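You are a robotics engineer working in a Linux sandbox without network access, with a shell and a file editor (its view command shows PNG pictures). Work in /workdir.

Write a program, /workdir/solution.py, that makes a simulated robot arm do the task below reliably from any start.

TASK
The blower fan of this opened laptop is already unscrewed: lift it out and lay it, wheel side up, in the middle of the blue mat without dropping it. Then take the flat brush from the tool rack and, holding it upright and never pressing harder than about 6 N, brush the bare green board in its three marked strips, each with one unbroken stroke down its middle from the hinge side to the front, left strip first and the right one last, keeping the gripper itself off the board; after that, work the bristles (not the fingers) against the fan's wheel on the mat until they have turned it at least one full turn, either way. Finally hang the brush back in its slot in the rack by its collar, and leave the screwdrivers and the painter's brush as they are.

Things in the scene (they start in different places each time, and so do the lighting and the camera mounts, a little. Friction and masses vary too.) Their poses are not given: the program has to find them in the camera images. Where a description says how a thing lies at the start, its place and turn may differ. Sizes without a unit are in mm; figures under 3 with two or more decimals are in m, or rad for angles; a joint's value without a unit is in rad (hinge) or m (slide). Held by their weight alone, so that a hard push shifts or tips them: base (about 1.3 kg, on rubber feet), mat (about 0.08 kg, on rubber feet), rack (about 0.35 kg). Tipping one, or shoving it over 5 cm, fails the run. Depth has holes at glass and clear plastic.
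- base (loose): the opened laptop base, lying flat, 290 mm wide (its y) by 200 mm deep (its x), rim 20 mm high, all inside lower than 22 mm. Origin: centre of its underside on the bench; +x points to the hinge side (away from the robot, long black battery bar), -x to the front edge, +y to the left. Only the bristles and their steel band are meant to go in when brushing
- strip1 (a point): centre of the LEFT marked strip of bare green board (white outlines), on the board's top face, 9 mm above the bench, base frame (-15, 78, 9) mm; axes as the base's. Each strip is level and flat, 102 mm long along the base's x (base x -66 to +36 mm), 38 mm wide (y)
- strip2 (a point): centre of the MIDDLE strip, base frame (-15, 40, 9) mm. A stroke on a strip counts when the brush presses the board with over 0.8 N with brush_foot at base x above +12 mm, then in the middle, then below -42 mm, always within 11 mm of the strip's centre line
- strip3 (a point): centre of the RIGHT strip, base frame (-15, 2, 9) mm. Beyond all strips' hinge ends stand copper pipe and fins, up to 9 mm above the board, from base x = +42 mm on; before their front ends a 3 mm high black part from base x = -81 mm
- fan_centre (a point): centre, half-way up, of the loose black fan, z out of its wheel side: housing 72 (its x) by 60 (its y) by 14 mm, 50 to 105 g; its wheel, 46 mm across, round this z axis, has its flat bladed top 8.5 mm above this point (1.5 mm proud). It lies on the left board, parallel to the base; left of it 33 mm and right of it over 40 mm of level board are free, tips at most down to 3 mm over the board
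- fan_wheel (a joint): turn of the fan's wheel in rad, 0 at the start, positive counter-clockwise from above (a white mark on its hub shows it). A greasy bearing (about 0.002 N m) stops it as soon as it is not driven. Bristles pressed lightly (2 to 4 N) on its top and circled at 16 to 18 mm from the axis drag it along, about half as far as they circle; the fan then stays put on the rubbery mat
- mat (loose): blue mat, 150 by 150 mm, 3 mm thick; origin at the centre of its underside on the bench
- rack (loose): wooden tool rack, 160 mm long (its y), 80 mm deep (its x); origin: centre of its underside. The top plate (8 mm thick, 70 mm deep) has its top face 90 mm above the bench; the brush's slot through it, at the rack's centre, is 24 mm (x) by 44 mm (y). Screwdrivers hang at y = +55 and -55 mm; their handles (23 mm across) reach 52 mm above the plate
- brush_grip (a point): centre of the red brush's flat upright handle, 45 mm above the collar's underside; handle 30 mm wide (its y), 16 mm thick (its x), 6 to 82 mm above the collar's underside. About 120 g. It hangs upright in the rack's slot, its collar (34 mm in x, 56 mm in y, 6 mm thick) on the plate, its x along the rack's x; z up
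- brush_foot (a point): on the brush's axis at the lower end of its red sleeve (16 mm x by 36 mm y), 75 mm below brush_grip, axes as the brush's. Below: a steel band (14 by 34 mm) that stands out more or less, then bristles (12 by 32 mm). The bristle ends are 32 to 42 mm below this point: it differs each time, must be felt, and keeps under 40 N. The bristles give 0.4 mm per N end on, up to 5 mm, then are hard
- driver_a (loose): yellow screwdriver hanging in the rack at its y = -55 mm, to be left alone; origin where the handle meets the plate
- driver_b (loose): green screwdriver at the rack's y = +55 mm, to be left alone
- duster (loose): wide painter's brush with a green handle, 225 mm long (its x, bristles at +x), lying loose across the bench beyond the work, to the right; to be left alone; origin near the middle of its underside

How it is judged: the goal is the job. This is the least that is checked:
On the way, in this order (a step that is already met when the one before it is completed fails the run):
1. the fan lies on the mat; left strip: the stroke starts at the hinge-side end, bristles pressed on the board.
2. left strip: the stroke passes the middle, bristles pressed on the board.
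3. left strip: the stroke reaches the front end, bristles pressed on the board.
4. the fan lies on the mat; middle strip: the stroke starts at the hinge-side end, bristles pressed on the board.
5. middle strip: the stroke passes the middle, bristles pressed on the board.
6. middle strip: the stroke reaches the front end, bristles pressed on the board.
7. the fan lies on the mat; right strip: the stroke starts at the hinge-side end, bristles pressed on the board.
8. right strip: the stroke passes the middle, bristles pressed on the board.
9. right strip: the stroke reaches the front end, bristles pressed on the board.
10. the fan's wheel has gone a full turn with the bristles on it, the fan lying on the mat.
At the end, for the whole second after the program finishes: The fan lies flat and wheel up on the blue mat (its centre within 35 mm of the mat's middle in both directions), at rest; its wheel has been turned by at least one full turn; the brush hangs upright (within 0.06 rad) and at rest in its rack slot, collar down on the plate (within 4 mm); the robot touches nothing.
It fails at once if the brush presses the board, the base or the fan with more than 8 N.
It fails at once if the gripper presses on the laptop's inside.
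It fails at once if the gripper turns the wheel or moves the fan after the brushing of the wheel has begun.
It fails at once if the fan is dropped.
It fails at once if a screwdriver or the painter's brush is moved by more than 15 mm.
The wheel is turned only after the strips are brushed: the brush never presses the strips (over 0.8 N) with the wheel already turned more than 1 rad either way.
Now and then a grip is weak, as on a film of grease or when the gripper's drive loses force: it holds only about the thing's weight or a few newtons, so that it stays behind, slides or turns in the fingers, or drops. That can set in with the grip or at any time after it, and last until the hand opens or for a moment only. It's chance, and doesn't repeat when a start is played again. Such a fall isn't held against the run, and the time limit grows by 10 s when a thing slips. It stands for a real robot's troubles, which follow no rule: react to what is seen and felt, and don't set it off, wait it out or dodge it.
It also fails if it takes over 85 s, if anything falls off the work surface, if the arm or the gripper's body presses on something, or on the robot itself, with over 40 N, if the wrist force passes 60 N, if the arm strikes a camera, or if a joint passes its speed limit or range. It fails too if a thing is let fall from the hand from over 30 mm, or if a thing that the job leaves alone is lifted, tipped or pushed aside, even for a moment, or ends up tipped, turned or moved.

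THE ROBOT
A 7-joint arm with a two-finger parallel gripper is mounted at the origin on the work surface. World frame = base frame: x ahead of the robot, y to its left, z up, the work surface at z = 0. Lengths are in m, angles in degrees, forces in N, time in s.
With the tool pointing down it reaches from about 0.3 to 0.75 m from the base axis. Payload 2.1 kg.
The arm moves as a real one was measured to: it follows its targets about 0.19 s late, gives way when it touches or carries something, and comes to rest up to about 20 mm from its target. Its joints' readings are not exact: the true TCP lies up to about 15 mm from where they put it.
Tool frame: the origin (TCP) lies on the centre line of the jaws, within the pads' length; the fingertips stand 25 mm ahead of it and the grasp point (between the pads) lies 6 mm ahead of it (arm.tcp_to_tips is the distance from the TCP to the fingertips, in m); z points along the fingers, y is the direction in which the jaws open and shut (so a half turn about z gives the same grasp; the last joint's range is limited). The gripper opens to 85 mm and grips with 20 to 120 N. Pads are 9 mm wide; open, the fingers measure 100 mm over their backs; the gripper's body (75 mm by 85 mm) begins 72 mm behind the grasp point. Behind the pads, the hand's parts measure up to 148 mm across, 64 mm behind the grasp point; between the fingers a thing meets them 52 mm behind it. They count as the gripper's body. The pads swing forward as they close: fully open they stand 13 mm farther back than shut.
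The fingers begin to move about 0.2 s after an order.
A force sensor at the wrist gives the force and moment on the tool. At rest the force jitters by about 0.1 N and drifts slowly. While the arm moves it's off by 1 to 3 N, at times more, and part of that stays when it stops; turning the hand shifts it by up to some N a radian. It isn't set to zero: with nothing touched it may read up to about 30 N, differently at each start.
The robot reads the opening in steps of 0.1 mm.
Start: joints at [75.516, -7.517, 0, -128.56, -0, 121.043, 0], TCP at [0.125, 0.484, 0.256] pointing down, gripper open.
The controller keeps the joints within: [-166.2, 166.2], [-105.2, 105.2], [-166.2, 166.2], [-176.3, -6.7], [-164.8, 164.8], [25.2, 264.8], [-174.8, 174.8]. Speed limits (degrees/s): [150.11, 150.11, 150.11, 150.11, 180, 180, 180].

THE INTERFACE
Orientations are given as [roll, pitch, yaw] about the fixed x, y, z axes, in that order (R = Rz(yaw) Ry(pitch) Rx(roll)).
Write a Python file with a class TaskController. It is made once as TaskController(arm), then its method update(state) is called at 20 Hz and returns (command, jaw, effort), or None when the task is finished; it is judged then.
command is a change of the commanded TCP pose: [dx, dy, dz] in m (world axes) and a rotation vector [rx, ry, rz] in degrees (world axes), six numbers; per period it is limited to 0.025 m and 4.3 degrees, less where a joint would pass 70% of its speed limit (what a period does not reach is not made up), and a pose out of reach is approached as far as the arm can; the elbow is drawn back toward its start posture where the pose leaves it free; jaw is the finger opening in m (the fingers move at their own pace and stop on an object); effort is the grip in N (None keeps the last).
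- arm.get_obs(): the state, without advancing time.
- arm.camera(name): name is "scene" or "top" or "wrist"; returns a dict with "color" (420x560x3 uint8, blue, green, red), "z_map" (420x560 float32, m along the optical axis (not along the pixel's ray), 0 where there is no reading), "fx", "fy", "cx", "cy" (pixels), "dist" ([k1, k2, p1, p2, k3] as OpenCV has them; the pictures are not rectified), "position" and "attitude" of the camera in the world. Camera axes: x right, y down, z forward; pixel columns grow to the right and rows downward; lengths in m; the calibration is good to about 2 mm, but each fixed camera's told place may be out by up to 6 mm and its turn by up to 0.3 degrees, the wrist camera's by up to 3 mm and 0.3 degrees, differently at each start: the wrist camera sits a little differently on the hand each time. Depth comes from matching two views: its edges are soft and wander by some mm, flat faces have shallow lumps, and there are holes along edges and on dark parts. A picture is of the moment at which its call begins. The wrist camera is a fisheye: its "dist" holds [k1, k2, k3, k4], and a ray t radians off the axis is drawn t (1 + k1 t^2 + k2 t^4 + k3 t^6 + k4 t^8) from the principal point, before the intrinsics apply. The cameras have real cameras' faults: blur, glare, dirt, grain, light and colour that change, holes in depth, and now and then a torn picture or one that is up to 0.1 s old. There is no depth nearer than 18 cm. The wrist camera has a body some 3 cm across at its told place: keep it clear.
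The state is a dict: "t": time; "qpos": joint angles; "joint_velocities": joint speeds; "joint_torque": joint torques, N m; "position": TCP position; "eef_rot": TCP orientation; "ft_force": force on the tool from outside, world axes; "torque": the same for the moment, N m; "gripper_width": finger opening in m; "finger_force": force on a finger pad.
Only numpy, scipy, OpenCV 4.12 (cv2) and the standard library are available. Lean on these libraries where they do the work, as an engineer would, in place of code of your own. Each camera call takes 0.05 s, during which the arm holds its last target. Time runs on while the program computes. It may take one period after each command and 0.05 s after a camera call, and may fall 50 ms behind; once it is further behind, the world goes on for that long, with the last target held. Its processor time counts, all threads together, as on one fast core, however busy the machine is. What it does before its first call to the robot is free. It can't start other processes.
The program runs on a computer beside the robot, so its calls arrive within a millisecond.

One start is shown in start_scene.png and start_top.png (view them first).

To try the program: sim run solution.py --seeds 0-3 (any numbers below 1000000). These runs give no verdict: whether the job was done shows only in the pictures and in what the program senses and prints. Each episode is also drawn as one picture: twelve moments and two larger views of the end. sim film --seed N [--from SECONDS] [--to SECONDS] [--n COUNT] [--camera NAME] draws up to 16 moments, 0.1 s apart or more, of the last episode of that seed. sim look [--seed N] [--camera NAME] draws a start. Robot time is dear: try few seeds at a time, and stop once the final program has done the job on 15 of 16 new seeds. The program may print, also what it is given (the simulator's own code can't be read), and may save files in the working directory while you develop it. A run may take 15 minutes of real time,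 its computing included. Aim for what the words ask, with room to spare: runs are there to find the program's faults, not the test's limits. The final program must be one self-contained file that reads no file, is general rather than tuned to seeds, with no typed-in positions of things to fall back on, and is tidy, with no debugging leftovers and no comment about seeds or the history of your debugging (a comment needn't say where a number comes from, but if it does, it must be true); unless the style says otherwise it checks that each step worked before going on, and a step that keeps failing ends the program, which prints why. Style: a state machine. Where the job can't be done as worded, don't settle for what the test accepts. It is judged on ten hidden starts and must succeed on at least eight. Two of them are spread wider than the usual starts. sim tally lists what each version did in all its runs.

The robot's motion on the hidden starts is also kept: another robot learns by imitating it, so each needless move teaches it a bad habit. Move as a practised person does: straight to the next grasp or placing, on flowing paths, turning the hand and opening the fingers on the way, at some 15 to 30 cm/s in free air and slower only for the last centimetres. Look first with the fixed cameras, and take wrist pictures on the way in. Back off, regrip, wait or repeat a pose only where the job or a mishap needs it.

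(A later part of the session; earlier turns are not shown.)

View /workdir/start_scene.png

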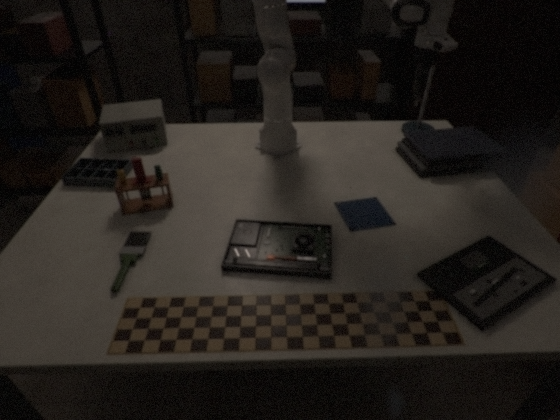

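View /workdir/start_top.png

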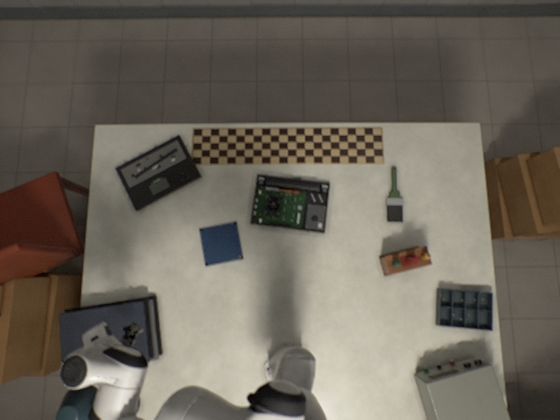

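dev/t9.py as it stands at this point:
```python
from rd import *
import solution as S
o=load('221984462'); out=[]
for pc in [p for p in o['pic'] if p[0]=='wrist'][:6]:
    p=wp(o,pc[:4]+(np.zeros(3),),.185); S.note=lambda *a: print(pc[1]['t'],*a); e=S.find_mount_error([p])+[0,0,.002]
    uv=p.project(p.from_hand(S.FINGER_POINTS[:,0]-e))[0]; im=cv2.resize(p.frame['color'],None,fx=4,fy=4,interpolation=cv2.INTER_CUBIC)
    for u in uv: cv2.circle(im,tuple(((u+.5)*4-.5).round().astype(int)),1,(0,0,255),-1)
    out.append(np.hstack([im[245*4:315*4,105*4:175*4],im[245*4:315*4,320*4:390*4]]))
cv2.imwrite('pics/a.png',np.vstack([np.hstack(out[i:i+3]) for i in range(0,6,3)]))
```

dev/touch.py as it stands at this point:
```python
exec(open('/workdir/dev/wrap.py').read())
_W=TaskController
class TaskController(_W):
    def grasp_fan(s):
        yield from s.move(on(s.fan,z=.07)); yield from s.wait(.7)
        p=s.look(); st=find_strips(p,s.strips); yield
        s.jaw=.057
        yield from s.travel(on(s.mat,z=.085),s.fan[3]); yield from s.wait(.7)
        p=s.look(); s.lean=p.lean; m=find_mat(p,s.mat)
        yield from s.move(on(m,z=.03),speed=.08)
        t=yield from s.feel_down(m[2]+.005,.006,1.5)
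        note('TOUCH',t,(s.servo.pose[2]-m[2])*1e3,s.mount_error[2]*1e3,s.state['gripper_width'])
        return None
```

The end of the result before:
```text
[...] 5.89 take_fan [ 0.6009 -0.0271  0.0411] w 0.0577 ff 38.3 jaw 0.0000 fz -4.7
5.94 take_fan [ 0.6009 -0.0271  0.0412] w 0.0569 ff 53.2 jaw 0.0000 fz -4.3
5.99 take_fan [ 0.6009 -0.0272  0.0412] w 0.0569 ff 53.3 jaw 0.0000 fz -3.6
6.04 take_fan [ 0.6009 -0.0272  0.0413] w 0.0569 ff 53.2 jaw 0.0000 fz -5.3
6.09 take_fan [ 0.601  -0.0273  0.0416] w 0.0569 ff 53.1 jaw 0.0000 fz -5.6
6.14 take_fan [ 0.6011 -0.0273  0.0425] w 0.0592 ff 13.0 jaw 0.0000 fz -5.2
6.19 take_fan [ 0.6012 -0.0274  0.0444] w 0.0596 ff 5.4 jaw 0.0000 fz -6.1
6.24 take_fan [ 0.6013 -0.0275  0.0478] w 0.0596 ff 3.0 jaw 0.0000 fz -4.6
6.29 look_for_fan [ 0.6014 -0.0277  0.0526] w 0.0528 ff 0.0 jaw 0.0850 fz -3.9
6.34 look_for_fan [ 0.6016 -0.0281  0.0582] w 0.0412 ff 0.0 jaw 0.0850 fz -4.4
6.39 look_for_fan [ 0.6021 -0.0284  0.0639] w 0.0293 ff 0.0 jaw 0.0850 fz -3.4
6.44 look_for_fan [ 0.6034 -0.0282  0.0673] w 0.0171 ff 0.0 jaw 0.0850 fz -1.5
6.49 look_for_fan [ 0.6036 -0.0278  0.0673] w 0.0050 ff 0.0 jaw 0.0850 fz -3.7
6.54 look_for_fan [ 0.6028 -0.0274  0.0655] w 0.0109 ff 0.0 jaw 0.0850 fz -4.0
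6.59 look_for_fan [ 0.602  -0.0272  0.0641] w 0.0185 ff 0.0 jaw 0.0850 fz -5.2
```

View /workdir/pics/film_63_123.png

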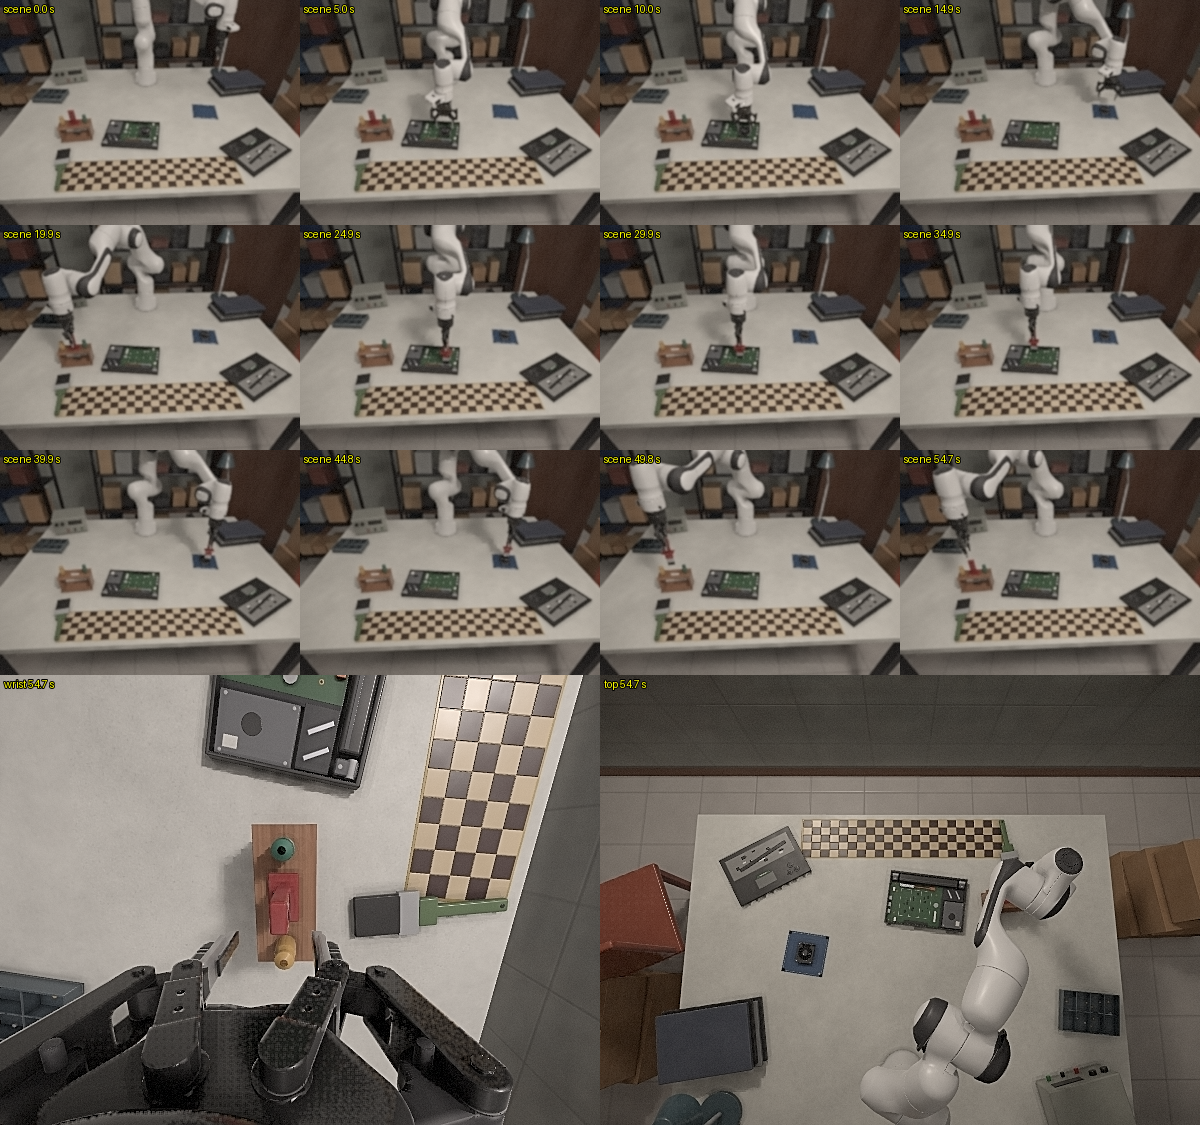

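```bash
cd /workdir && sim run solution.py --seeds 200-203; sim run solution.py --seeds 204-207
```

```text
seed 200: ran (61.23 s, 0.33 s of it while the program computed)
  peaks (forces smoothed over 0.04 s; joint_speed as a share of its limit): {'wrist_N': 7.42, 'joint_speed': 0.33}
  printed:
      6.0 s  the fan slipped from the fingers; going on with look_for_fan
     14.1 s  the fan lies wheel up, 0 mm from the middle of the mat
     19.4 s  the brush slips as it is drawn out; going on with seat_brush
     23.8 s  the brush slips as it is drawn out; going on with seat_brush
     34.9 s  strip 1 brushed with 2.9 to 3.6 N
     38.7 s  strip 2 brushed with 2.7 to 3.7 N
     42.4 s  strip 3 brushed with 2.7 to 3.7 N
     53.2 s  the wheel has made 1.42 turns, pressed with up to 3.8 N
     59.9 s  done: the brush hangs 2.0 mm from the middle of its slot
seed 201: ran (50.28 s, 0.23 s of it while the program computed)
  peaks (forces smoothed over 0.04 s; joint_speed as a share of its limit): {'wrist_N': 4.1, 'joint_speed': 0.25}
  printed:
     10.2 s  the fan lies wheel up, 1 mm from the middle of the mat
     22.9 s  strip 1 brushed with 2.7 to 3.5 N
     26.6 s  strip 2 brushed with 2.8 to 3.9 N
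     30.5 s  strip 3 brushed with 2.8 to 3.6 N
     41.8 s  the wheel has made 1.24 turns, pressed with up to 4.4 N
     48.9 s  done: the brush hangs 0.5 mm from the middle of its slot
seed 202: ran (49.42 s, 0.22 s of it while the program computed)
  peaks (forces smoothed over 0.04 s; joint_speed as a share of its limit): {'wrist_N': 3.47, 'joint_speed': 0.27}
  printed:
     10.7 s  the fan lies wheel up, 1 mm from the middle of the mat
     22.2 s  strip 1 brushed with 2.9 to 4.4 N
     26.0 s  strip 2 brushed with 3.0 to 3.9 N
     29.9 s  strip 3 brushed with 2.6 to 3.7 N
     41.2 s  the wheel has made 1.39 turns, pressed with up to 3.9 N
     48.1 s  done: the brush hangs 3.1 mm from the middle of its slot
seed 203: ran (47.91 s, 0.21 s of it while the program computed)
  peaks (forces smoothed over 0.04 s; joint_speed as a share of its limit): {'wrist_N': 7.85, 'joint_speed': 0.23}
  printed:
      9.4 s  the fan lies wheel up, 5 mm from the middle of the mat
     21.5 s  strip 1 brushed with 3.1 to 4.1 N
     25.3 s  strip 2 brushed with 2.7 to 3.8 N
     29.1 s  strip 3 brushed with 2.4 to 3.8 N
     39.9 s  the wheel has made 1.30 turns, pressed with up to 4.5 N
     46.6 s  done: the brush hangs 1.4 mm from the middle of its slot
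seed 200 drawn, picture: /workdir/pics/film_67_200.png
seed 201 drawn, picture: /workdir/pics/film_67_201.png
seed 202 drawn, picture: /workdir/pics/film_67_202.png
seed 203 drawn, picture: /workdir/pics/film_67_203.png
4 run
seed 204: ran (48.52 s, 0.27 s of it while the program computed)
  peaks (forces smoothed over 0.04 s; joint_speed as a share of its limit): {'wrist_N': 4.15, 'joint_speed': 0.25}
  printed:
     10.0 s  the fan lies wheel up, 1 mm from the middle of the mat
     22.4 s  strip 1 brushed with 2.8 to 3.9 N
     26.1 s  strip 2 brushed with 2.7 to 3.9 N
     29.8 s  strip 3 brushed with 2.7 to 4.2 N
     40.7 s  the wheel has made 1.31 turns, pressed with up to 4.1 N
     47.2 s  done: the brush hangs 1.0 mm from the middle of its slot
seed 205: ran (48.78 s, 0.23 s of it while the program computed)
  peaks (forces smoothed over 0.04 s; joint_speed as a share of its limit): {'wrist_N': 3.86, 'joint_speed': 0.22}
  printed:
      9.5 s  the fan lies wheel up, 1 mm from the middle of the mat
     22.5 s  strip 1 brushed with 2.7 to 4.0 N
     26.3 s  strip 2 brushed with 2.6 to 3.8 N
     30.1 s  strip 3 brushed with 2.7 to 3.7 N
     40.7 s  the wheel has made 1.40 turns, pressed with up to 4.1 N
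     47.4 s  done: the brush hangs 0.3 mm from the middle of its slot
seed 206: ran (51.52 s, 0.22 s of it while the program computed)
  peaks (forces smoothed over 0.04 s; joint_speed as a share of its limit): {'wrist_N': 4.04, 'joint_speed': 0.26}
  printed:
     10.5 s  the fan lies wheel up, 1 mm from the middle of the mat
     23.5 s  strip 1 brushed with 2.6 to 3.7 N
     27.3 s  strip 2 brushed with 2.5 to 3.7 N
     31.1 s  strip 3 brushed with 2.4 to 3.9 N
     42.7 s  the wheel has made 1.39 turns, pressed with up to 4.1 N
     50.2 s  done: the brush hangs 1.4 mm from the middle of its slot
seed 207: ran (55.51 s, 0.51 s of it while the program computed)
  peaks (forces smoothed over 0.04 s; joint_speed as a share of its limit): {'wrist_N': 5.22, 'joint_speed': 0.24}
  printed:
      5.9 s  the fan slipped from the fingers; going on with look_for_fan
     10.0 s  the fan slipped from the fingers; going on with look_for_fan
     17.6 s  the fan lies wheel up, 1 mm from the middle of the mat
     29.7 s  strip 1 brushed with 2.9 to 3.8 N
     33.4 s  strip 2 brushed with 2.6 to 4.1 N
     37.2 s  strip 3 brushed with 2.7 to 3.7 N
     47.8 s  the wheel has made 1.42 turns, pressed with up to 4.1 N
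     54.2 s  done: the brush hangs 1.7 mm from the middle of its slot
seed 204 drawn, picture: /workdir/pics/film_71_204.png
seed 205 drawn, picture: /workdir/pics/film_71_205.png
seed 206 drawn, picture: /workdir/pics/film_71_206.png
seed 207 drawn, picture: /workdir/pics/film_71_207.png
4 run
```

```bash
cd /workdir && sim run dev/wrap.py --seeds 203; cat > dev/peaks.py <<'E'
import pickle,numpy as np,sys,glob,os
from scipy.ndimage import median_filter
np.set_printoptions(precision=1,suppress=True,linewidth=200)
for fn in (['data/r_%s.pkl'%a for a in sys.argv[1:]] or sorted(glob.glob('data/r_*.pkl'),key=os.path.getmtime)):
    f=open(fn,'rb');L=[]
    while True:
        try: k,v=pickle.load(f)
        except EOFError: break
        if k=='log': L.append(v)
    F=np.array([v['ft_force'] for v in L]); t=np.array([v['t'] for v in L]); st=np.array([v['step'] for v in L])
    D=F-median_filter(F,(41,1),mode='nearest'); n=np.linalg.norm(D,axis=1)
    print(fn)
    for _ in range(4):
        i=n.argmax(); print('  %.2f %s'%(t[i],st[i]),D[i],'z %.3f'%L[i]['pose'][2],'jaw %.3f'%L[i]['jaw'],L[i]['press']); n[max(i-10,0):i+10]=0
E
python3 dev/peaks.py
```

```text
seed 203: ran (47.77 s, 0.22 s of it while the program computed)
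  peaks (forces smoothed over 0.04 s; joint_speed as a share of its limit): {'wrist_N': 8.09, 'joint_speed': 0.23}
  printed:
    /workdir/data/r_224069147.pkl
      9.4 s  the fan lies wheel up, 6 mm from the middle of the mat
     21.4 s  strip 1 brushed with 3.1 to 4.2 N
     25.2 s  strip 2 brushed with 2.8 to 4.0 N
     29.0 s  strip 3 brushed with 2.4 to 4.1 N
       30.87 find_hold None
       31.07 find_hold None
       31.27 find_hold None
     39.8 s  the wheel has made 1.40 turns, pressed with up to 4.4 N
     46.4 s  done: the brush hangs 1.3 mm from the middle of its slot
seed 203 drawn, picture: /workdir/pics/film_72_203.png
1 run
data/r_223517099.pkl
  8.97 lay_fan [-2.3  1.1  5.8] z 0.035 jaw 0.085 None
  45.52 seat_brush [-0.7  0.1  5.8] z 0.140 jaw 0.050 None
  1.02 reach_fan [-2.5  2.4  0.8] z 0.247 jaw 0.085 None
  41.62 hang_brush [-3.  -1.5  1. ] z 0.252 jaw 0.000 None
data/r_223517359.pkl
  9.35 lay_fan [-1.3  2.2  6. ] z 0.035 jaw 0.085 None
  48.00 seat_brush [-1.1 -0.5  5. ] z 0.140 jaw 0.050 None
  16.75 brush_strip [0.9 3.4 2.3] z 0.287 jaw 0.000 None
  0.85 reach_fan [-2.4  2.7  2. ] z 0.249 jaw 0.085 None
data/r_223517105.pkl
  13.88 lay_fan [-1.6 -0.7  8. ] z 0.035 jaw 0.085 None
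  52.33 seat_brush [-0.6  0.3  4.3] z 0.142 jaw 0.050 None
  17.88 reach_brush [-3.4 -0.6 -0.1] z 0.263 jaw 0.050 None
  17.33 reach_brush [-2.5  0.9 -2.3] z 0.235 jaw 0.050 None
data/r_223517197.pkl
  51.93 seat_brush [-1.  -1.1  6.1] z 0.140 jaw 0.050 None
  13.58 lay_fan [-0.9  1.8  4.6] z 0.035 jaw 0.085 None
  11.63 lay_fan [ 0.  -3.  -2.9] z 0.091 jaw 0.000 None
  16.23 reach_brush [ 3.4 -2.2  1. ] z 0.197 jaw 0.050 None
data/r_224069147.pkl
  8.57 lay_fan [-5.1 -3.3 10. ] z 0.036 jaw 0.085 None
  45.32 seat_brush [-1.2  0.3  5.9] z 0.135 jaw 0.050 None
  25.47 brush_strip [-3.2  0.5 -0.5] z 0.138 jaw 0.000 None
  2.17 reach_fan [-0.5  0.4 -3.2] z 0.222 jaw 0.085 None
```

```bash
cd /workdir && python3 - <<'E'
import pickle,numpy as np
np.set_printoptions(precision=4,suppress=True,linewidth=200)
for id,a,b in ((224069147,7.3,9.3),(223517105,12.9,14.4)):
    f=open(f'data/r_{id}.pkl','rb')
    print(id)
    while True:
        try: k,v=pickle.load(f)
        except EOFError: break
        if k=='log' and a<v['t']<b: print('%.2f'%v['t'],v['step'],v['pose'][:3],'w %.4f ff %.1f jaw %.4f f'%(v['gripper_width'],v['finger_force'],v['jaw']),np.round(v['ft_force']-[0,0,v['zero']],1))
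        if k=='note' and a-1<v[0]<b+.3: print('   ',v)
E
```

```text
224069147
7.32 lay_fan [0.5631 0.2601 0.0935] w 0.0569 ff 53.2 jaw 0.0000 f [-4.1 12.5  1.1]
7.37 lay_fan [0.5617 0.2702 0.0937] w 0.0569 ff 53.2 jaw 0.0000 f [-4.1 13.2  0.7]
7.42 lay_fan [0.5606 0.2786 0.0934] w 0.0569 ff 53.2 jaw 0.0000 f [-4.9 13.3  1.6]
7.47 lay_fan [0.5597 0.2848 0.0924] w 0.0569 ff 53.2 jaw 0.0000 f [-4.  13.3  1.2]
7.52 lay_fan [0.5586 0.2908 0.0881] w 0.0569 ff 53.2 jaw 0.0000 f [-4.6 11.2  2. ]
7.62 lay_fan [0.5584 0.2917 0.0851] w 0.0569 ff 53.2 jaw 0.0000 f [-3.2 12.   1.5]
    (7.6167, ('find_mat', array([ 0.5717,  0.2766,  0.0036, -0.239 ])))
7.67 lay_fan [0.5583 0.2916 0.0819] w 0.0569 ff 53.2 jaw 0.0000 f [-3.8 11.1  2.1]
7.72 lay_fan [0.559  0.2912 0.0753] w 0.0569 ff 53.2 jaw 0.0000 f [-4.2 11.6  2.9]
7.82 lay_fan [0.5595 0.2907 0.0719] w 0.0569 ff 53.2 jaw 0.0000 f [-4.1  9.4  2.4]
    (7.8167, ('find_mat', array([ 0.5725,  0.2766,  0.0036, -0.2395])))
7.87 lay_fan [0.5599 0.2901 0.0686] w 0.0569 ff 53.2 jaw 0.0000 f [-4.2 11.1  1.6]
7.92 lay_fan [0.5614 0.2879 0.0626] w 0.0569 ff 53.2 jaw 0.0000 f [-3.6 10.9  1.2]
8.02 lay_fan [0.5628 0.2862 0.06  ] w 0.0569 ff 53.2 jaw 0.0000 f [-3.3 11.  -0.4]
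    (8.0167, ('find_mat', array([ 0.5724,  0.2767,  0.0036, -0.2338])))
8.07 lay_fan [0.5643 0.2844 0.0577] w 0.0569 ff 53.2 jaw 0.0000 f [-4.  11.4 -0.6]
8.12 lay_fan [0.5661 0.2825 0.0558] w 0.0569 ff 53.2 jaw 0.0000 f [-3.4 11.3  0.8]
8.17 lay_fan [0.5681 0.2807 0.054 ] w 0.0569 ff 53.2 jaw 0.0000 f [-3.5  9.4  0. ]
8.22 lay_fan [0.57   0.279  0.0521] w 0.0569 ff 53.2 jaw 0.0000 f [-3.2 10.  -0.4]
8.27 lay_fan [0.5715 0.2776 0.0501] w 0.0569 ff 53.2 jaw 0.0000 f [-3.1 10.7  0.2]
8.32 lay_fan [0.5724 0.2765 0.0478] w 0.0569 ff 53.2 jaw 0.0000 f [-3.7 11.5  1.2]
8.37 lay_fan [0.5729 0.2759 0.0452] w 0.0569 ff 53.2 jaw 0.0000 f [-3.7 11.   0.2]
8.42 lay_fan [0.5729 0.2756 0.0424] w 0.0569 ff 53.2 jaw 0.0000 f [-3.2 11.1  1. ]
8.47 lay_fan [0.5728 0.2758 0.0398] w 0.0569 ff 53.2 jaw 0.0000 f [-3.7 11.3  0. ]
8.52 lay_fan [0.5726 0.276  0.0374] w 0.0569 ff 53.2 jaw 0.0000 f [-3.7 11.3  0.1]
8.57 lay_fan [0.5727 0.2762 0.0362] w 0.0569 ff 54.2 jaw 0.0850 f [-9.1  7.8 10.4]
8.62 lay_fan [0.5731 0.2764 0.0364] w 0.0569 ff 53.3 jaw 0.0850 f [-4.  10.8  1.2]
8.67 lay_fan [0.5731 0.2764 0.0364] w 0.0569 ff 53.4 jaw 0.0850 f [-4.8 10.4  2.6]
8.72 lay_fan [0.5731 0.2765 0.0364] w 0.0569 ff 53.4 jaw 0.0850 f [-4.8 10.3  2.7]
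8.77 lay_fan [0.5731 0.2764 0.0363] w 0.0569 ff 53.5 jaw 0.0850 f [-4.9 10.3  2.8]
8.82 lay_fan [0.5731 0.2765 0.0363] w 0.0628 ff 0.0 jaw 0.0850 f [-4.  10.9  1. ]
8.87 check_fan [0.5731 0.2764 0.0363] w 0.0703 ff 0.0 jaw 0.0850 f [-4.3 11.   1.3]
8.92 check_fan [0.5731 0.2764 0.0363] w 0.0778 ff 0.0 jaw 0.0850 f [-4.  11.1  1.5]
8.97 check_fan [0.5731 0.2764 0.0363] w 0.0844 ff 0.0 jaw 0.0850 f [-3.9 10.9  1. ]
9.02 check_fan [0.5732 0.2765 0.0365] w 0.0850 ff 0.0 jaw 0.0850 f [-4.  11.   0.7]
9.07 check_fan [0.5732 0.2765 0.0372] w 0.0850 ff 0.0 jaw 0.0850 f [-3.9 11.5  0.8]
9.12 check_fan [0.5731 0.2765 0.0388] w 0.0850 ff 0.0 jaw 0.0850 f [-4.8 11.1 -0.1]
9.17 check_fan [0.573  0.2765 0.0418] w 0.0850 ff 0.0 jaw 0.0850 f [-4.7 11.  -0.9]
9.22 check_fan [0.5729 0.2766 0.0463] w 0.0850 ff 0.0 jaw 0.0850 f [-3.5 10.5 -0.4]
9.27 check_fan [0.573  0.2768 0.0522] w 0.0850 ff 0.0 jaw 0.0850 f [-5.3 10.1 -1. ]
    (9.3667, ('find_fan', array([ 0.5775,  0.2733,  0.0173, -0.1216])))
223517105
    (12.5833, ('find_mat', array([ 0.4164,  0.3559,  0.0087, -0.1603])))
    (12.7833, ('find_mat', array([ 0.4166,  0.3557,  0.0087, -0.1664])))
12.98 lay_fan [0.4138 0.3588 0.059 ] w 0.0568 ff 53.2 jaw 0.0000 f [-8.2 -4.3  0.1]
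    (12.9833, ('find_mat', array([ 0.417 ,  0.3554,  0.0087, -0.1671])))
13.03 lay_fan [0.4139 0.3584 0.0569] w 0.0568 ff 53.2 jaw 0.0000 f [-8.6 -4.7  0. ]
13.08 lay_fan [0.4143 0.3579 0.0554] w 0.0568 ff 53.2 jaw 0.0000 f [-8.6 -3.8 -0.3]
13.13 lay_fan [0.4151 0.3572 0.0545] w 0.0568 ff 53.2 jaw 0.0000 f [-8.6 -4.5 -0.8]
13.18 lay_fan [0.4158 0.3568 0.0539] w 0.0568 ff 53.2 jaw 0.0000 f [-9.  -3.8  0.1]
13.23 lay_fan [0.4164 0.3566 0.0531] w 0.0568 ff 53.2 jaw 0.0000 f [-9.1 -3.7 -0.3]
13.28 lay_fan [0.4168 0.3565 0.0518] w 0.0568 ff 53.2 jaw 0.0000 f [-9.3 -4.  -0.3]
13.33 lay_fan [0.4171 0.3562 0.0499] w 0.0568 ff 53.2 jaw 0.0000 f [-9.  -2.8 -0.4]
13.38 lay_fan [0.4175 0.3557 0.0476] w 0.0568 ff 53.2 jaw 0.0000 f [-9.5 -4.9 -1. ]
13.43 lay_fan [0.4179 0.3551 0.0452] w 0.0568 ff 53.2 jaw 0.0000 f [-9.2 -4.2 -0.3]
13.48 lay_fan [0.418  0.3547 0.043 ] w 0.0568 ff 53.2 jaw 0.0000 f [-8.8 -4.7 -0.6]
13.53 lay_fan [0.4178 0.3548 0.0412] w 0.0568 ff 53.2 jaw 0.0000 f [-9.5 -4.7  0.1]
13.58 lay_fan [0.4176 0.355  0.0398] w 0.0568 ff 53.2 jaw 0.0000 f [-9.5 -4.3 -0.2]
13.63 lay_fan [0.4174 0.3551 0.0387] w 0.0568 ff 53.2 jaw 0.0000 f [-8.9 -4.1  0.3]
13.68 lay_fan [0.4173 0.3553 0.0379] w 0.0568 ff 53.2 jaw 0.0000 f [-8.9 -4.  -0.1]
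13.73 lay_fan [0.4173 0.3554 0.0373] w 0.0568 ff 53.2 jaw 0.0000 f [-8.8 -3.5 -0.4]
13.78 lay_fan [0.4172 0.3555 0.0366] w 0.0568 ff 53.2 jaw 0.0000 f [-8.6 -4.3 -0.2]
13.83 lay_fan [0.4171 0.3555 0.0359] w 0.0568 ff 53.2 jaw 0.0000 f [-8.6 -4.3 -0.1]
13.88 lay_fan [0.4171 0.3556 0.0354] w 0.0568 ff 54.1 jaw 0.0850 f [-10.8  -4.9   8.3]
13.93 lay_fan [0.4171 0.3556 0.0353] w 0.0568 ff 53.7 jaw 0.0850 f [-9.9 -5.1  5.4]
13.98 lay_fan [0.4171 0.3556 0.0354] w 0.0568 ff 53.7 jaw 0.0850 f [-9.6 -5.2  5.7]
14.03 lay_fan [0.4171 0.3556 0.0354] w 0.0568 ff 53.5 jaw 0.0850 f [-9.4 -4.9  2.9]
14.08 lay_fan [0.4171 0.3556 0.0354] w 0.0568 ff 53.4 jaw 0.0850 f [-9.6 -4.8  2.4]
14.13 lay_fan [0.4171 0.3556 0.0354] w 0.0628 ff 0.0 jaw 0.0850 f [-8.7 -4.   0.8]
14.18 check_fan [0.4171 0.3555 0.0354] w 0.0703 ff 0.0 jaw 0.0850 f [-9.  -4.1  1.1]
14.23 check_fan [0.4171 0.3555 0.0354] w 0.0777 ff 0.0 jaw 0.0850 f [-8.6 -4.2  1.3]
14.28 check_fan [0.417  0.3555 0.0353] w 0.0844 ff 0.0 jaw 0.0850 f [-8.9 -4.4  1. ]
14.33 check_fan [0.4171 0.3556 0.0356] w 0.0850 ff 0.0 jaw 0.0850 f [-8.8 -4.2  0.5]
14.38 check_fan [0.4173 0.3559 0.0365] w 0.0850 ff 0.0 jaw 0.0850 f [-9.5 -4.   0.7]
```

```bash
cd /workdir && python3 - <<'E'
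import pickle,numpy as np
np.set_printoptions(precision=4,suppress=True,linewidth=200)
for id,a,b in ((224069147,0,6.3),):
    f=open(f'data/r_{id}.pkl','rb')
    print(id)
    while True:
        try: k,v=pickle.load(f)
        except EOFError: break
        if k=='log' and 4.3<v['t']<b: print('%.2f'%v['t'],v['step'],v['pose'],'w %.4f ff %.1f jaw %.4f f'%(v['gripper_width'],v['finger_force'],v['jaw']),np.round(v['ft_force']-[0,0,v['zero']],1))
        if k=='note' and v[0]<b+.3: print('   ',v)
E
sim film --seed 203 --from 4.6 --to 9.4 --n 12 --camera wrist
```

```text
224069147
    (0.0, ('find_mount_error', array([-0.001 ,  0.0008, -0.0031])))
    (0.0, ('survey', {'base': (array([ 0.5984, -0.0274,  0.009 , -0.0998]), np.float32(0.7944812)), 'mat': (array([ 0.5592,  0.2911,  0.003 , -0.215 ]), np.float32(0.8397086)), 'rack': (array([ 0.4453, -0.3104,  0.09  ,  0.2612]), np.float32(0.9259583))}))
    (3.6667, ('find_strips', array([ 0.5938, -0.0036,  0.0155, -0.1191])))
    (3.6667, ('find_fan', array([ 0.5955,  0.0235,  0.029 , -0.1283])))
    (3.6667, ('find_mount_error', array([-0.0011,  0.0007, -0.0032])))
    (3.8667, ('find_strips', array([ 0.5936, -0.0037,  0.0155, -0.119 ])))
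    (3.8667, ('find_fan', array([ 0.5959,  0.0233,  0.0291, -0.1263])))
    (3.8667, ('find_mount_error', array([-0.0012,  0.0006, -0.0035])))
    (4.0667, ('find_strips', array([ 0.5938, -0.0032,  0.0155, -0.1178])))
    (4.0667, ('find_fan', array([ 0.5955,  0.0238,  0.0291, -0.1333])))
    (4.0667, ('find_mount_error', array([-0.0012,  0.0005, -0.0036])))
    (4.2667, ('find_strips', array([ 0.5942, -0.0036,  0.0155, -0.1184])))
    (4.2667, ('find_fan', array([ 0.5966,  0.0231,  0.029 , -0.1273])))
    (4.2667, ('find_mount_error', array([0.0015, 0.0026, 0.0033])))
4.32 take_fan [ 0.5935  0.0273  0.1129 -0.0087 -0.0092 -0.1127] w 0.0850 ff 0.0 jaw 0.0760 f [-3.4 11.   3. ]
4.37 take_fan [ 0.594   0.0267  0.1082 -0.0093 -0.0107 -0.1147] w 0.0850 ff 0.0 jaw 0.0760 f [-3.6 10.2  2.1]
4.42 take_fan [ 0.5945  0.026   0.1033 -0.0098 -0.0126 -0.1168] w 0.0850 ff 0.0 jaw 0.0760 f [-3.5 11.1  3.1]
4.47 take_fan [ 0.5949  0.0253  0.0981 -0.0104 -0.0146 -0.1188] w 0.0850 ff 0.0 jaw 0.0760 f [-3.1 11.1  3.2]
4.52 take_fan [ 0.5953  0.0246  0.0928 -0.0109 -0.0161 -0.1204] w 0.0790 ff 0.0 jaw 0.0760 f [-3.7 10.2  3.5]
4.57 take_fan [ 0.5955  0.024   0.0874 -0.0114 -0.0168 -0.1216] w 0.0761 ff 0.0 jaw 0.0760 f [-3.7 10.6  2.6]
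4.62 take_fan [ 0.5956  0.0237  0.0821 -0.0117 -0.017  -0.1222] w 0.0760 ff 0.0 jaw 0.0760 f [-2.6 11.4  2.5]
4.67 take_fan [ 0.5957  0.0234  0.0769 -0.0116 -0.017  -0.1225] w 0.0760 ff 0.0 jaw 0.0760 f [-3.7 11.3  3.5]
4.72 take_fan [ 0.5958  0.0233  0.0719 -0.0114 -0.0171 -0.1227] w 0.0760 ff 0.0 jaw 0.0760 f [-4.  10.3  3. ]
4.77 take_fan [ 0.596   0.0232  0.0671 -0.0112 -0.0173 -0.1229] w 0.0760 ff 0.0 jaw 0.0760 f [-4.4  9.5  2. ]
4.82 take_fan [ 0.5961  0.0231  0.0626 -0.011  -0.0174 -0.1232] w 0.0760 ff 0.0 jaw 0.0760 f [-4.2  9.8  2.1]
4.87 take_fan [ 0.5961  0.0229  0.0585 -0.0108 -0.0175 -0.1234] w 0.0760 ff 0.0 jaw 0.0760 f [-4.8  9.8  2.1]
4.92 take_fan [ 0.5961  0.0228  0.0549 -0.0106 -0.0175 -0.1236] w 0.0760 ff 0.0 jaw 0.0760 f [-4.3 10.4  2.5]
4.97 take_fan [ 0.596   0.0227  0.0519 -0.0108 -0.0175 -0.1238] w 0.0760 ff 0.0 jaw 0.0760 f [-3.9 10.7  2.9]
5.02 take_fan [ 0.596   0.0223  0.0494 -0.0116 -0.0177 -0.1239] w 0.0760 ff 0.0 jaw 0.0760 f [-4.  10.2  2. ]
5.07 take_fan [ 0.596   0.022   0.0473 -0.0128 -0.0178 -0.1244] w 0.0760 ff 0.0 jaw 0.0760 f [-3.4 10.3  1.5]
5.12 take_fan [ 0.596   0.0219  0.0455 -0.0137 -0.018  -0.1252] w 0.0760 ff 0.0 jaw 0.0760 f [-4.1 11.2  2.2]
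5.17 take_fan [ 0.596   0.022   0.044  -0.0139 -0.0182 -0.1259] w 0.0760 ff 0.0 jaw 0.0630 f [-3.9 10.9  3. ]
5.22 take_fan [ 0.596   0.0225  0.0428 -0.0133 -0.0183 -0.1264] w 0.0760 ff 0.0 jaw 0.0630 f [-3.6 10.4  3.2]
5.27 take_fan [ 0.5959  0.023   0.0419 -0.0123 -0.0182 -0.1267] w 0.0760 ff 0.0 jaw 0.0615 f [-3.9 11.   2.7]
5.32 take_fan [ 0.5958  0.0234  0.0415 -0.011  -0.0179 -0.1272] w 0.0760 ff 0.0 jaw 0.0600 f [-4.3 11.   2.8]
5.37 take_fan [ 0.5957  0.0237  0.0413 -0.0099 -0.0176 -0.1277] w 0.0760 ff 0.0 jaw 0.0585 f [-3.9 11.3  3.5]
5.42 take_fan [ 0.5956  0.0238  0.0411 -0.0094 -0.0172 -0.128 ] w 0.0701 ff 0.0 jaw 0.0570 f [-3.8 11.1  2.7]
5.47 take_fan [ 0.5955  0.0236  0.041  -0.0093 -0.0169 -0.1283] w 0.0636 ff 0.2 jaw 0.0555 f [-3.5 11.2  3.4]
5.52 take_fan [ 0.5955  0.0239  0.0409 -0.0087 -0.0167 -0.1285] w 0.0616 ff 0.1 jaw 0.0000 f [-3.4 11.3  2.9]
5.57 take_fan [ 0.5955  0.0244  0.041  -0.0081 -0.0167 -0.1285] w 0.0601 ff 0.2 jaw 0.0000 f [-4.1 11.1  3.1]
5.62 take_fan [ 0.5957  0.0243  0.0416 -0.0088 -0.0175 -0.1281] w 0.0589 ff 18.0 jaw 0.0000 f [-3.4 11.3  2.4]
5.67 take_fan [ 0.5958  0.024   0.0417 -0.0094 -0.0176 -0.1281] w 0.0577 ff 37.4 jaw 0.0000 f [-3.8 12.1  3.9]
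5.72 take_fan [ 0.596   0.024   0.0422 -0.0093 -0.0183 -0.1281] w 0.0569 ff 53.2 jaw 0.0000 f [-3.2 11.   2.9]
5.77 take_fan [ 0.596   0.0237  0.0421 -0.0096 -0.0181 -0.128 ] w 0.0569 ff 53.2 jaw 0.0000 f [-4.5 10.9  1.6]
5.82 take_fan [ 0.5959  0.0235  0.0421 -0.0096 -0.0179 -0.1281] w 0.0569 ff 53.2 jaw 0.0000 f [-3.9 10.8  2.1]
5.87 take_fan [ 0.596   0.0233  0.0422 -0.0096 -0.018  -0.128 ] w 0.0569 ff 53.2 jaw 0.0000 f [-4.  10.9  1.4]
5.92 take_fan [ 0.596   0.0232  0.043  -0.0097 -0.0179 -0.1279] w 0.0569 ff 53.2 jaw 0.0000 f [-3.6 10.7  1.5]
5.97 take_fan [ 0.5959  0.0231  0.0448 -0.0099 -0.0174 -0.1277] w 0.0569 ff 53.2 jaw 0.0000 f [-4.7 11.4  0.8]
6.02 lay_fan [ 0.5959  0.0229  0.0479 -0.0106 -0.0168 -0.1276] w 0.0569 ff 53.2 jaw 0.0000 f [-5.  12.2  1.1]
6.07 lay_fan [ 0.5959  0.0226  0.0523 -0.0124 -0.0165 -0.1274] w 0.0569 ff 53.2 jaw 0.0000 f [-3.9 13.2  0.5]
6.12 lay_fan [ 0.5961  0.0223  0.0576 -0.0145 -0.0169 -0.1274] w 0.0569 ff 53.2 jaw 0.0000 f [-3.5 11.9  1.3]
6.17 lay_fan [ 0.5963  0.0226  0.0632 -0.0158 -0.0176 -0.1276] w 0.0569 ff 53.2 jaw 0.0000 f [-3.1 11.1  2.7]
6.22 lay_fan [ 0.5965  0.0246  0.0686 -0.0152 -0.0185 -0.1279] w 0.0569 ff 53.2 jaw 0.0000 f [-4.3 10.6  3. ]
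6.27 lay_fan [ 0.5963  0.0285  0.0731 -0.013  -0.0192 -0.1277] w 0.0569 ff 53.2 jaw 0.0000 f [-4.2 10.9  2.9]
picture: /workdir/pics/part_3_203.png
```

```bash
cd /workdir && ls data dev; cat > dev/mnt.py <<'E'
import pickle,sys,glob,os
exec(open('/workdir/solution.py').read())
np.set_printoptions(precision=2,suppress=True,linewidth=200)
def pics(fn):
    f=open(fn,'rb');P=[]
    while True:
        try: k,v=pickle.load(f)
        except EOFError: break
        if k=='pic' and v[0]=='wrist':
            P.append((v[1],dict(v[2],z_map=(v[2]['z_map']/2e4).astype(np.float32)),v[3]))
    return P
if __name__=='__main__':
  P=pics('data/r_224069147.pkl'); m=Mount(P[0][1],P[0][0]); tiles=[]; cols=[]
  for st,fr,name in P[:5]:
    picture=WristPicture(fr,m,NEAR_HAND); cols.append(picture.colour)
    def pixels_at(error): return picture.pixels(picture.from_hand(FINGER_POINTS - FINGER_BIAS - error))
    def contrast(scan,colours):
        gradients = np.gradient(np.log([sample(colour, scan) + 12 for colour in colours]), axis=2)
        return np.minimum(np.linalg.norm(gradients, axis=3) / 0.015, 6).mean(0)
    pixels = pixels_at(np.zeros(3))
    normals, steps = normals_of(pixels), np.arange(-14, 14.25, 0.5)
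    slopes = np.array([((pixels_at(nudge) - pixels)[:, 0] * normals).sum(1) / MM for nudge in np.eye(3) * MM])
    columns = np.clip(np.round(2 * (MOUNT_ERRORS @ slopes - steps[0])), 0, len(steps) - 1).astype(int)
    for c in (cols[-1:],cols):
        strength = contrast(pixels[:, :1] + steps[:, None] * normals[:, None],c)
        S=strength[np.arange(len(pixels)), columns].mean(1).reshape(15,15,7)
        print(st['t'],len(c),S.max((0,1)),MOUNT_ERRORS[S.argmax()]*1e3)
    row=[]
    for x0 in (int(pixels[:,0,0].min())-25,int(pixels[:,0,0].max())-55):
        y0=int(pixels[:,0,1].min())-25
        im=cv2.resize(fr['color'][y0:y0+80,x0:x0+80],None,fx=4,fy=4,interpolation=cv2.INTER_CUBIC)
        for e,c in (([-1.1,.7,-3.2],(0,255,0)),([1.5,2.6,3.3],(0,0,255))):
            for p in pixels_at(np.array(e)*MM)[::2,0]: cv2.circle(im,tuple(np.int32((p-[x0,y0]+.5)*4)),1,c,-1)
        row.append(im)
    tiles.append(np.vstack(row))
  cv2.imwrite('pics/a.png',np.hstack(tiles))
E
python3 dev/mnt.py
```

View /workdir/pics/a.png

```text
data:
D.pkl
cap_219779298.pkl
cap_219779394.pkl
cap_219779675.pkl
cap_219779704.pkl
cap_219787803.pkl
cap_219788247.pkl
cap_219788710.pkl
cap_219789000.pkl
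e1_219987982.pkl
e1_219990885.pkl
r_223517099.pkl
r_223517105.pkl
r_223517197.pkl
r_223517359.pkl
r_224069147.pkl
s_223337147.png
s_223337197.png
s_223337450.png
s_223337642.png
s_223348314.png
s_223348376.png
s_223348837.png
s_223349923.png
s_223359115.png
s_223359621.png
s_223359891.png
s_223361694.png
s_223370703.png
s_223371472.png
s_223371671.png
s_223372984.png
s_223381856.png
s_223381996.png
s_223382133.png
s_223384936.png
s_223392710.png
s_223392877.png
s_223393302.png
s_223395895.png
x.npy

dev:
cap.py
exp1.py
head.py
id.py
id2.py
id3.py
id4.py
kin.py
mis_a.py
mis_b.py
model.py
notes.py
part1.py
part2.py
part3.py
peaks.py
plot.py
rd.py
servo.py
sheet.py
surv.py
t1.py
t10.py
t11.py
t2.py
t3.py
t4.py
t5.py
t6.py
t7.py
t8.py
t9.py
top.py
touch.py
tune.py
tune2.py
v1.py
v1_solution.py
v2.py
v3.py
v4.py
v5.py
v6.py
vision.py
wrap.py
0.0 1 [5.62 5.55 4.94 4.44 4.85 4.73 5.2 ] [-1.5  0.5 -3. ]
0.0 1 [5.62 5.55 4.94 4.44 4.85 4.73 5.2 ] [-1.5  0.5 -3. ]
3.5667 1 [5.26 5.06 4.82 4.53 5.17 5.44 5.24] [1.  2.5 2. ]
3.5667 2 [5.44 5.17 4.68 4.39 4.95 5.04 5.22] [-1.5  0.5 -3. ]
3.7667 1 [5.3  5.05 4.9  4.65 5.47 5.6  5.47] [1.  2.5 2. ]
3.7667 3 [5.39 4.99 4.64 4.44 5.12 5.22 5.3 ] [-1.5  0.5 -3. ]
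3.9667 1 [5.26 5.02 4.92 4.63 5.39 5.46 5.2 ] [1.  2.5 2. ]
3.9667 4 [5.29 5.   4.71 4.48 5.19 5.28 5.28] [-1.5  0.5 -3. ]
4.1667 1 [5.25 4.91 4.7  4.64 5.44 5.48 5.27] [1.  2.5 2. ]
4.1667 5 [5.2  4.98 4.7  4.51 5.24 5.32 5.28] [1.  2.5 2. ]
```

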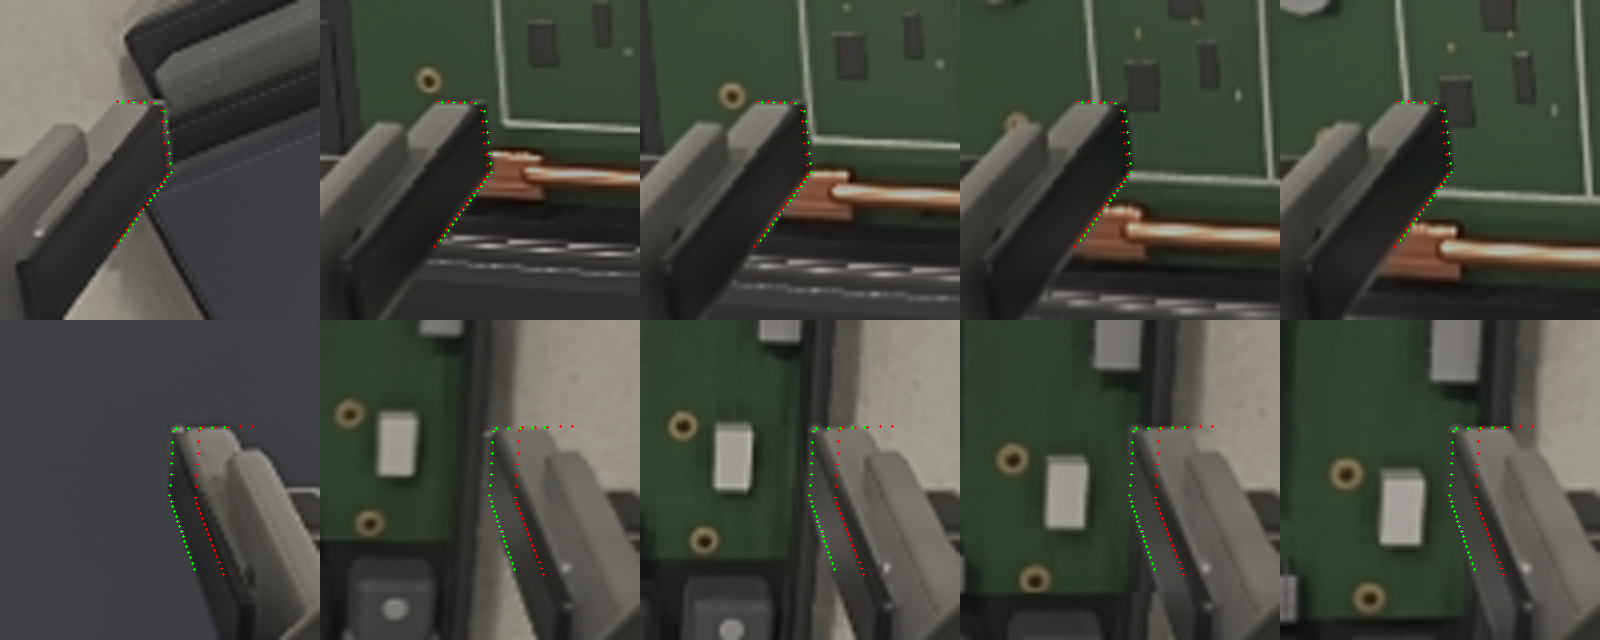

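```bash
cd /workdir && cat > dev/appr.py <<'E'
exec(open('/workdir/dev/wrap.py').read())
_W=TaskController; SHOW=('find_mount_error',)
class TaskController(_W):
    def meddle(s,r): return None if s.step.__name__=='take_fan' else r
E
mkdir -p data/full && mv data/r_*.pkl data/full/ && sim run dev/appr.py --seeds 300-315 | grep -v 'peaks\|printed\|drawn' | awk '/^seed/{printf "\n%s",$2} /find_mount/{gsub(/.*find_mount_error/,"");printf "%s",$0}'; mkdir -p data/appr; mv data/r_*.pkl data/appr/
```

```text

300: [-0.0013  0.0017  0.0003] [-0.0015  0.0016 -0.0004] [-0.0015  0.0016 -0.0003] [-0.0015  0.0016 -0.0004] [-0.0014  0.0016 -0.0003]
301: [-0.0013 -0.0003 -0.0002] [-0.0014 -0.0003 -0.0006] [-0.0015 -0.0003 -0.0009] [-0.0015 -0.0004 -0.0009] [-0.0014 -0.0003 -0.0007]
302: [-0.0029  0.0005  0.0004] [-0.0032  0.0003 -0.0003] [-0.0031  0.0002 -0.0004] [-0.0032  0.0002 -0.0006] [-0.0032  0.0001 -0.0006]
303: [0.0009 0.0021 0.0001] [ 0.0008  0.0018 -0.0002] [ 0.0007  0.0017 -0.0003] [ 0.0008  0.0017 -0.0003] [ 0.0007  0.0017 -0.0003]
304: [ 0.0016 -0.001  -0.001 ] [ 0.0017 -0.0011 -0.0008] [ 0.0016 -0.0013 -0.0011] [ 0.0015 -0.0014 -0.0016] [ 0.0015 -0.0014 -0.0016]
305: [ 0.      0.001  -0.0013] [-0.      0.001  -0.0017] [ 0.      0.001  -0.0017] [ 0.      0.001  -0.0018] [ 0.      0.001  -0.0017]
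306: [-0.0016  0.0015 -0.0007] [-0.0015  0.0013 -0.0009] [-0.0017  0.0012 -0.0014] [-0.0015  0.001  -0.0009] [-0.0014  0.001  -0.0008]
307: [ 0.0012  0.0034 -0.0005] [ 0.001   0.0034 -0.0007] [ 0.001   0.0033 -0.0011] [ 0.001   0.0033 -0.0012] [ 0.0011  0.0033 -0.0012]
308: [ 0.0022 -0.0014  0.0004] [ 0.0022 -0.0017  0.0003] [ 0.0021 -0.0017  0.    ] [ 0.0021 -0.0017  0.0001] [ 0.0023 -0.0018  0.0001]
309: [ 0.0009 -0.0003 -0.0014] [ 0.0012 -0.0005 -0.001 ] [ 0.0013 -0.0006 -0.001 ] [ 0.0014 -0.0006 -0.0007] [ 0.0015 -0.0006 -0.0007]
310: [ 0.0007 -0.0004 -0.0008] [ 0.0006 -0.0005 -0.0008] [ 0.0006 -0.0006 -0.001 ] [ 0.0006 -0.0007 -0.0011] [ 0.0007 -0.0007 -0.0011]
311: [ 0.0002  0.0002 -0.0019] [ 0.0002  0.0002 -0.0018] [ 0.0002  0.0002 -0.002 ] [ 0.0002  0.0002 -0.0021] [ 0.0002  0.0002 -0.0021]
312: [-0.0002  0.0026  0.0012] [-0.0005  0.0024  0.0004] [-0.0007  0.0022 -0.0001] [-0.0007  0.0021 -0.0002] [-0.0006  0.0021 -0.0001]
313: [0.0019 0.0002 0.0018] [0.0018 0.0001 0.0018] [0.0018 0.     0.0013] [ 0.0019 -0.0001  0.0011] [ 0.002  -0.0001  0.0012]
314: [ 0.0005 -0.0006  0.0025] [ 0.0001 -0.0009  0.0015] [ 0.     -0.001   0.0013] [ 0.0001 -0.001   0.0014] [ 0.0003 -0.0011  0.0019]
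315: [-0.0013  0.0009  0.0002] [-0.0012  0.0008 -0.    ] [-0.0012  0.0007 -0.    ] [-0.001   0.0007  0.0008] [-0.001   0.0007  0.0007]
```

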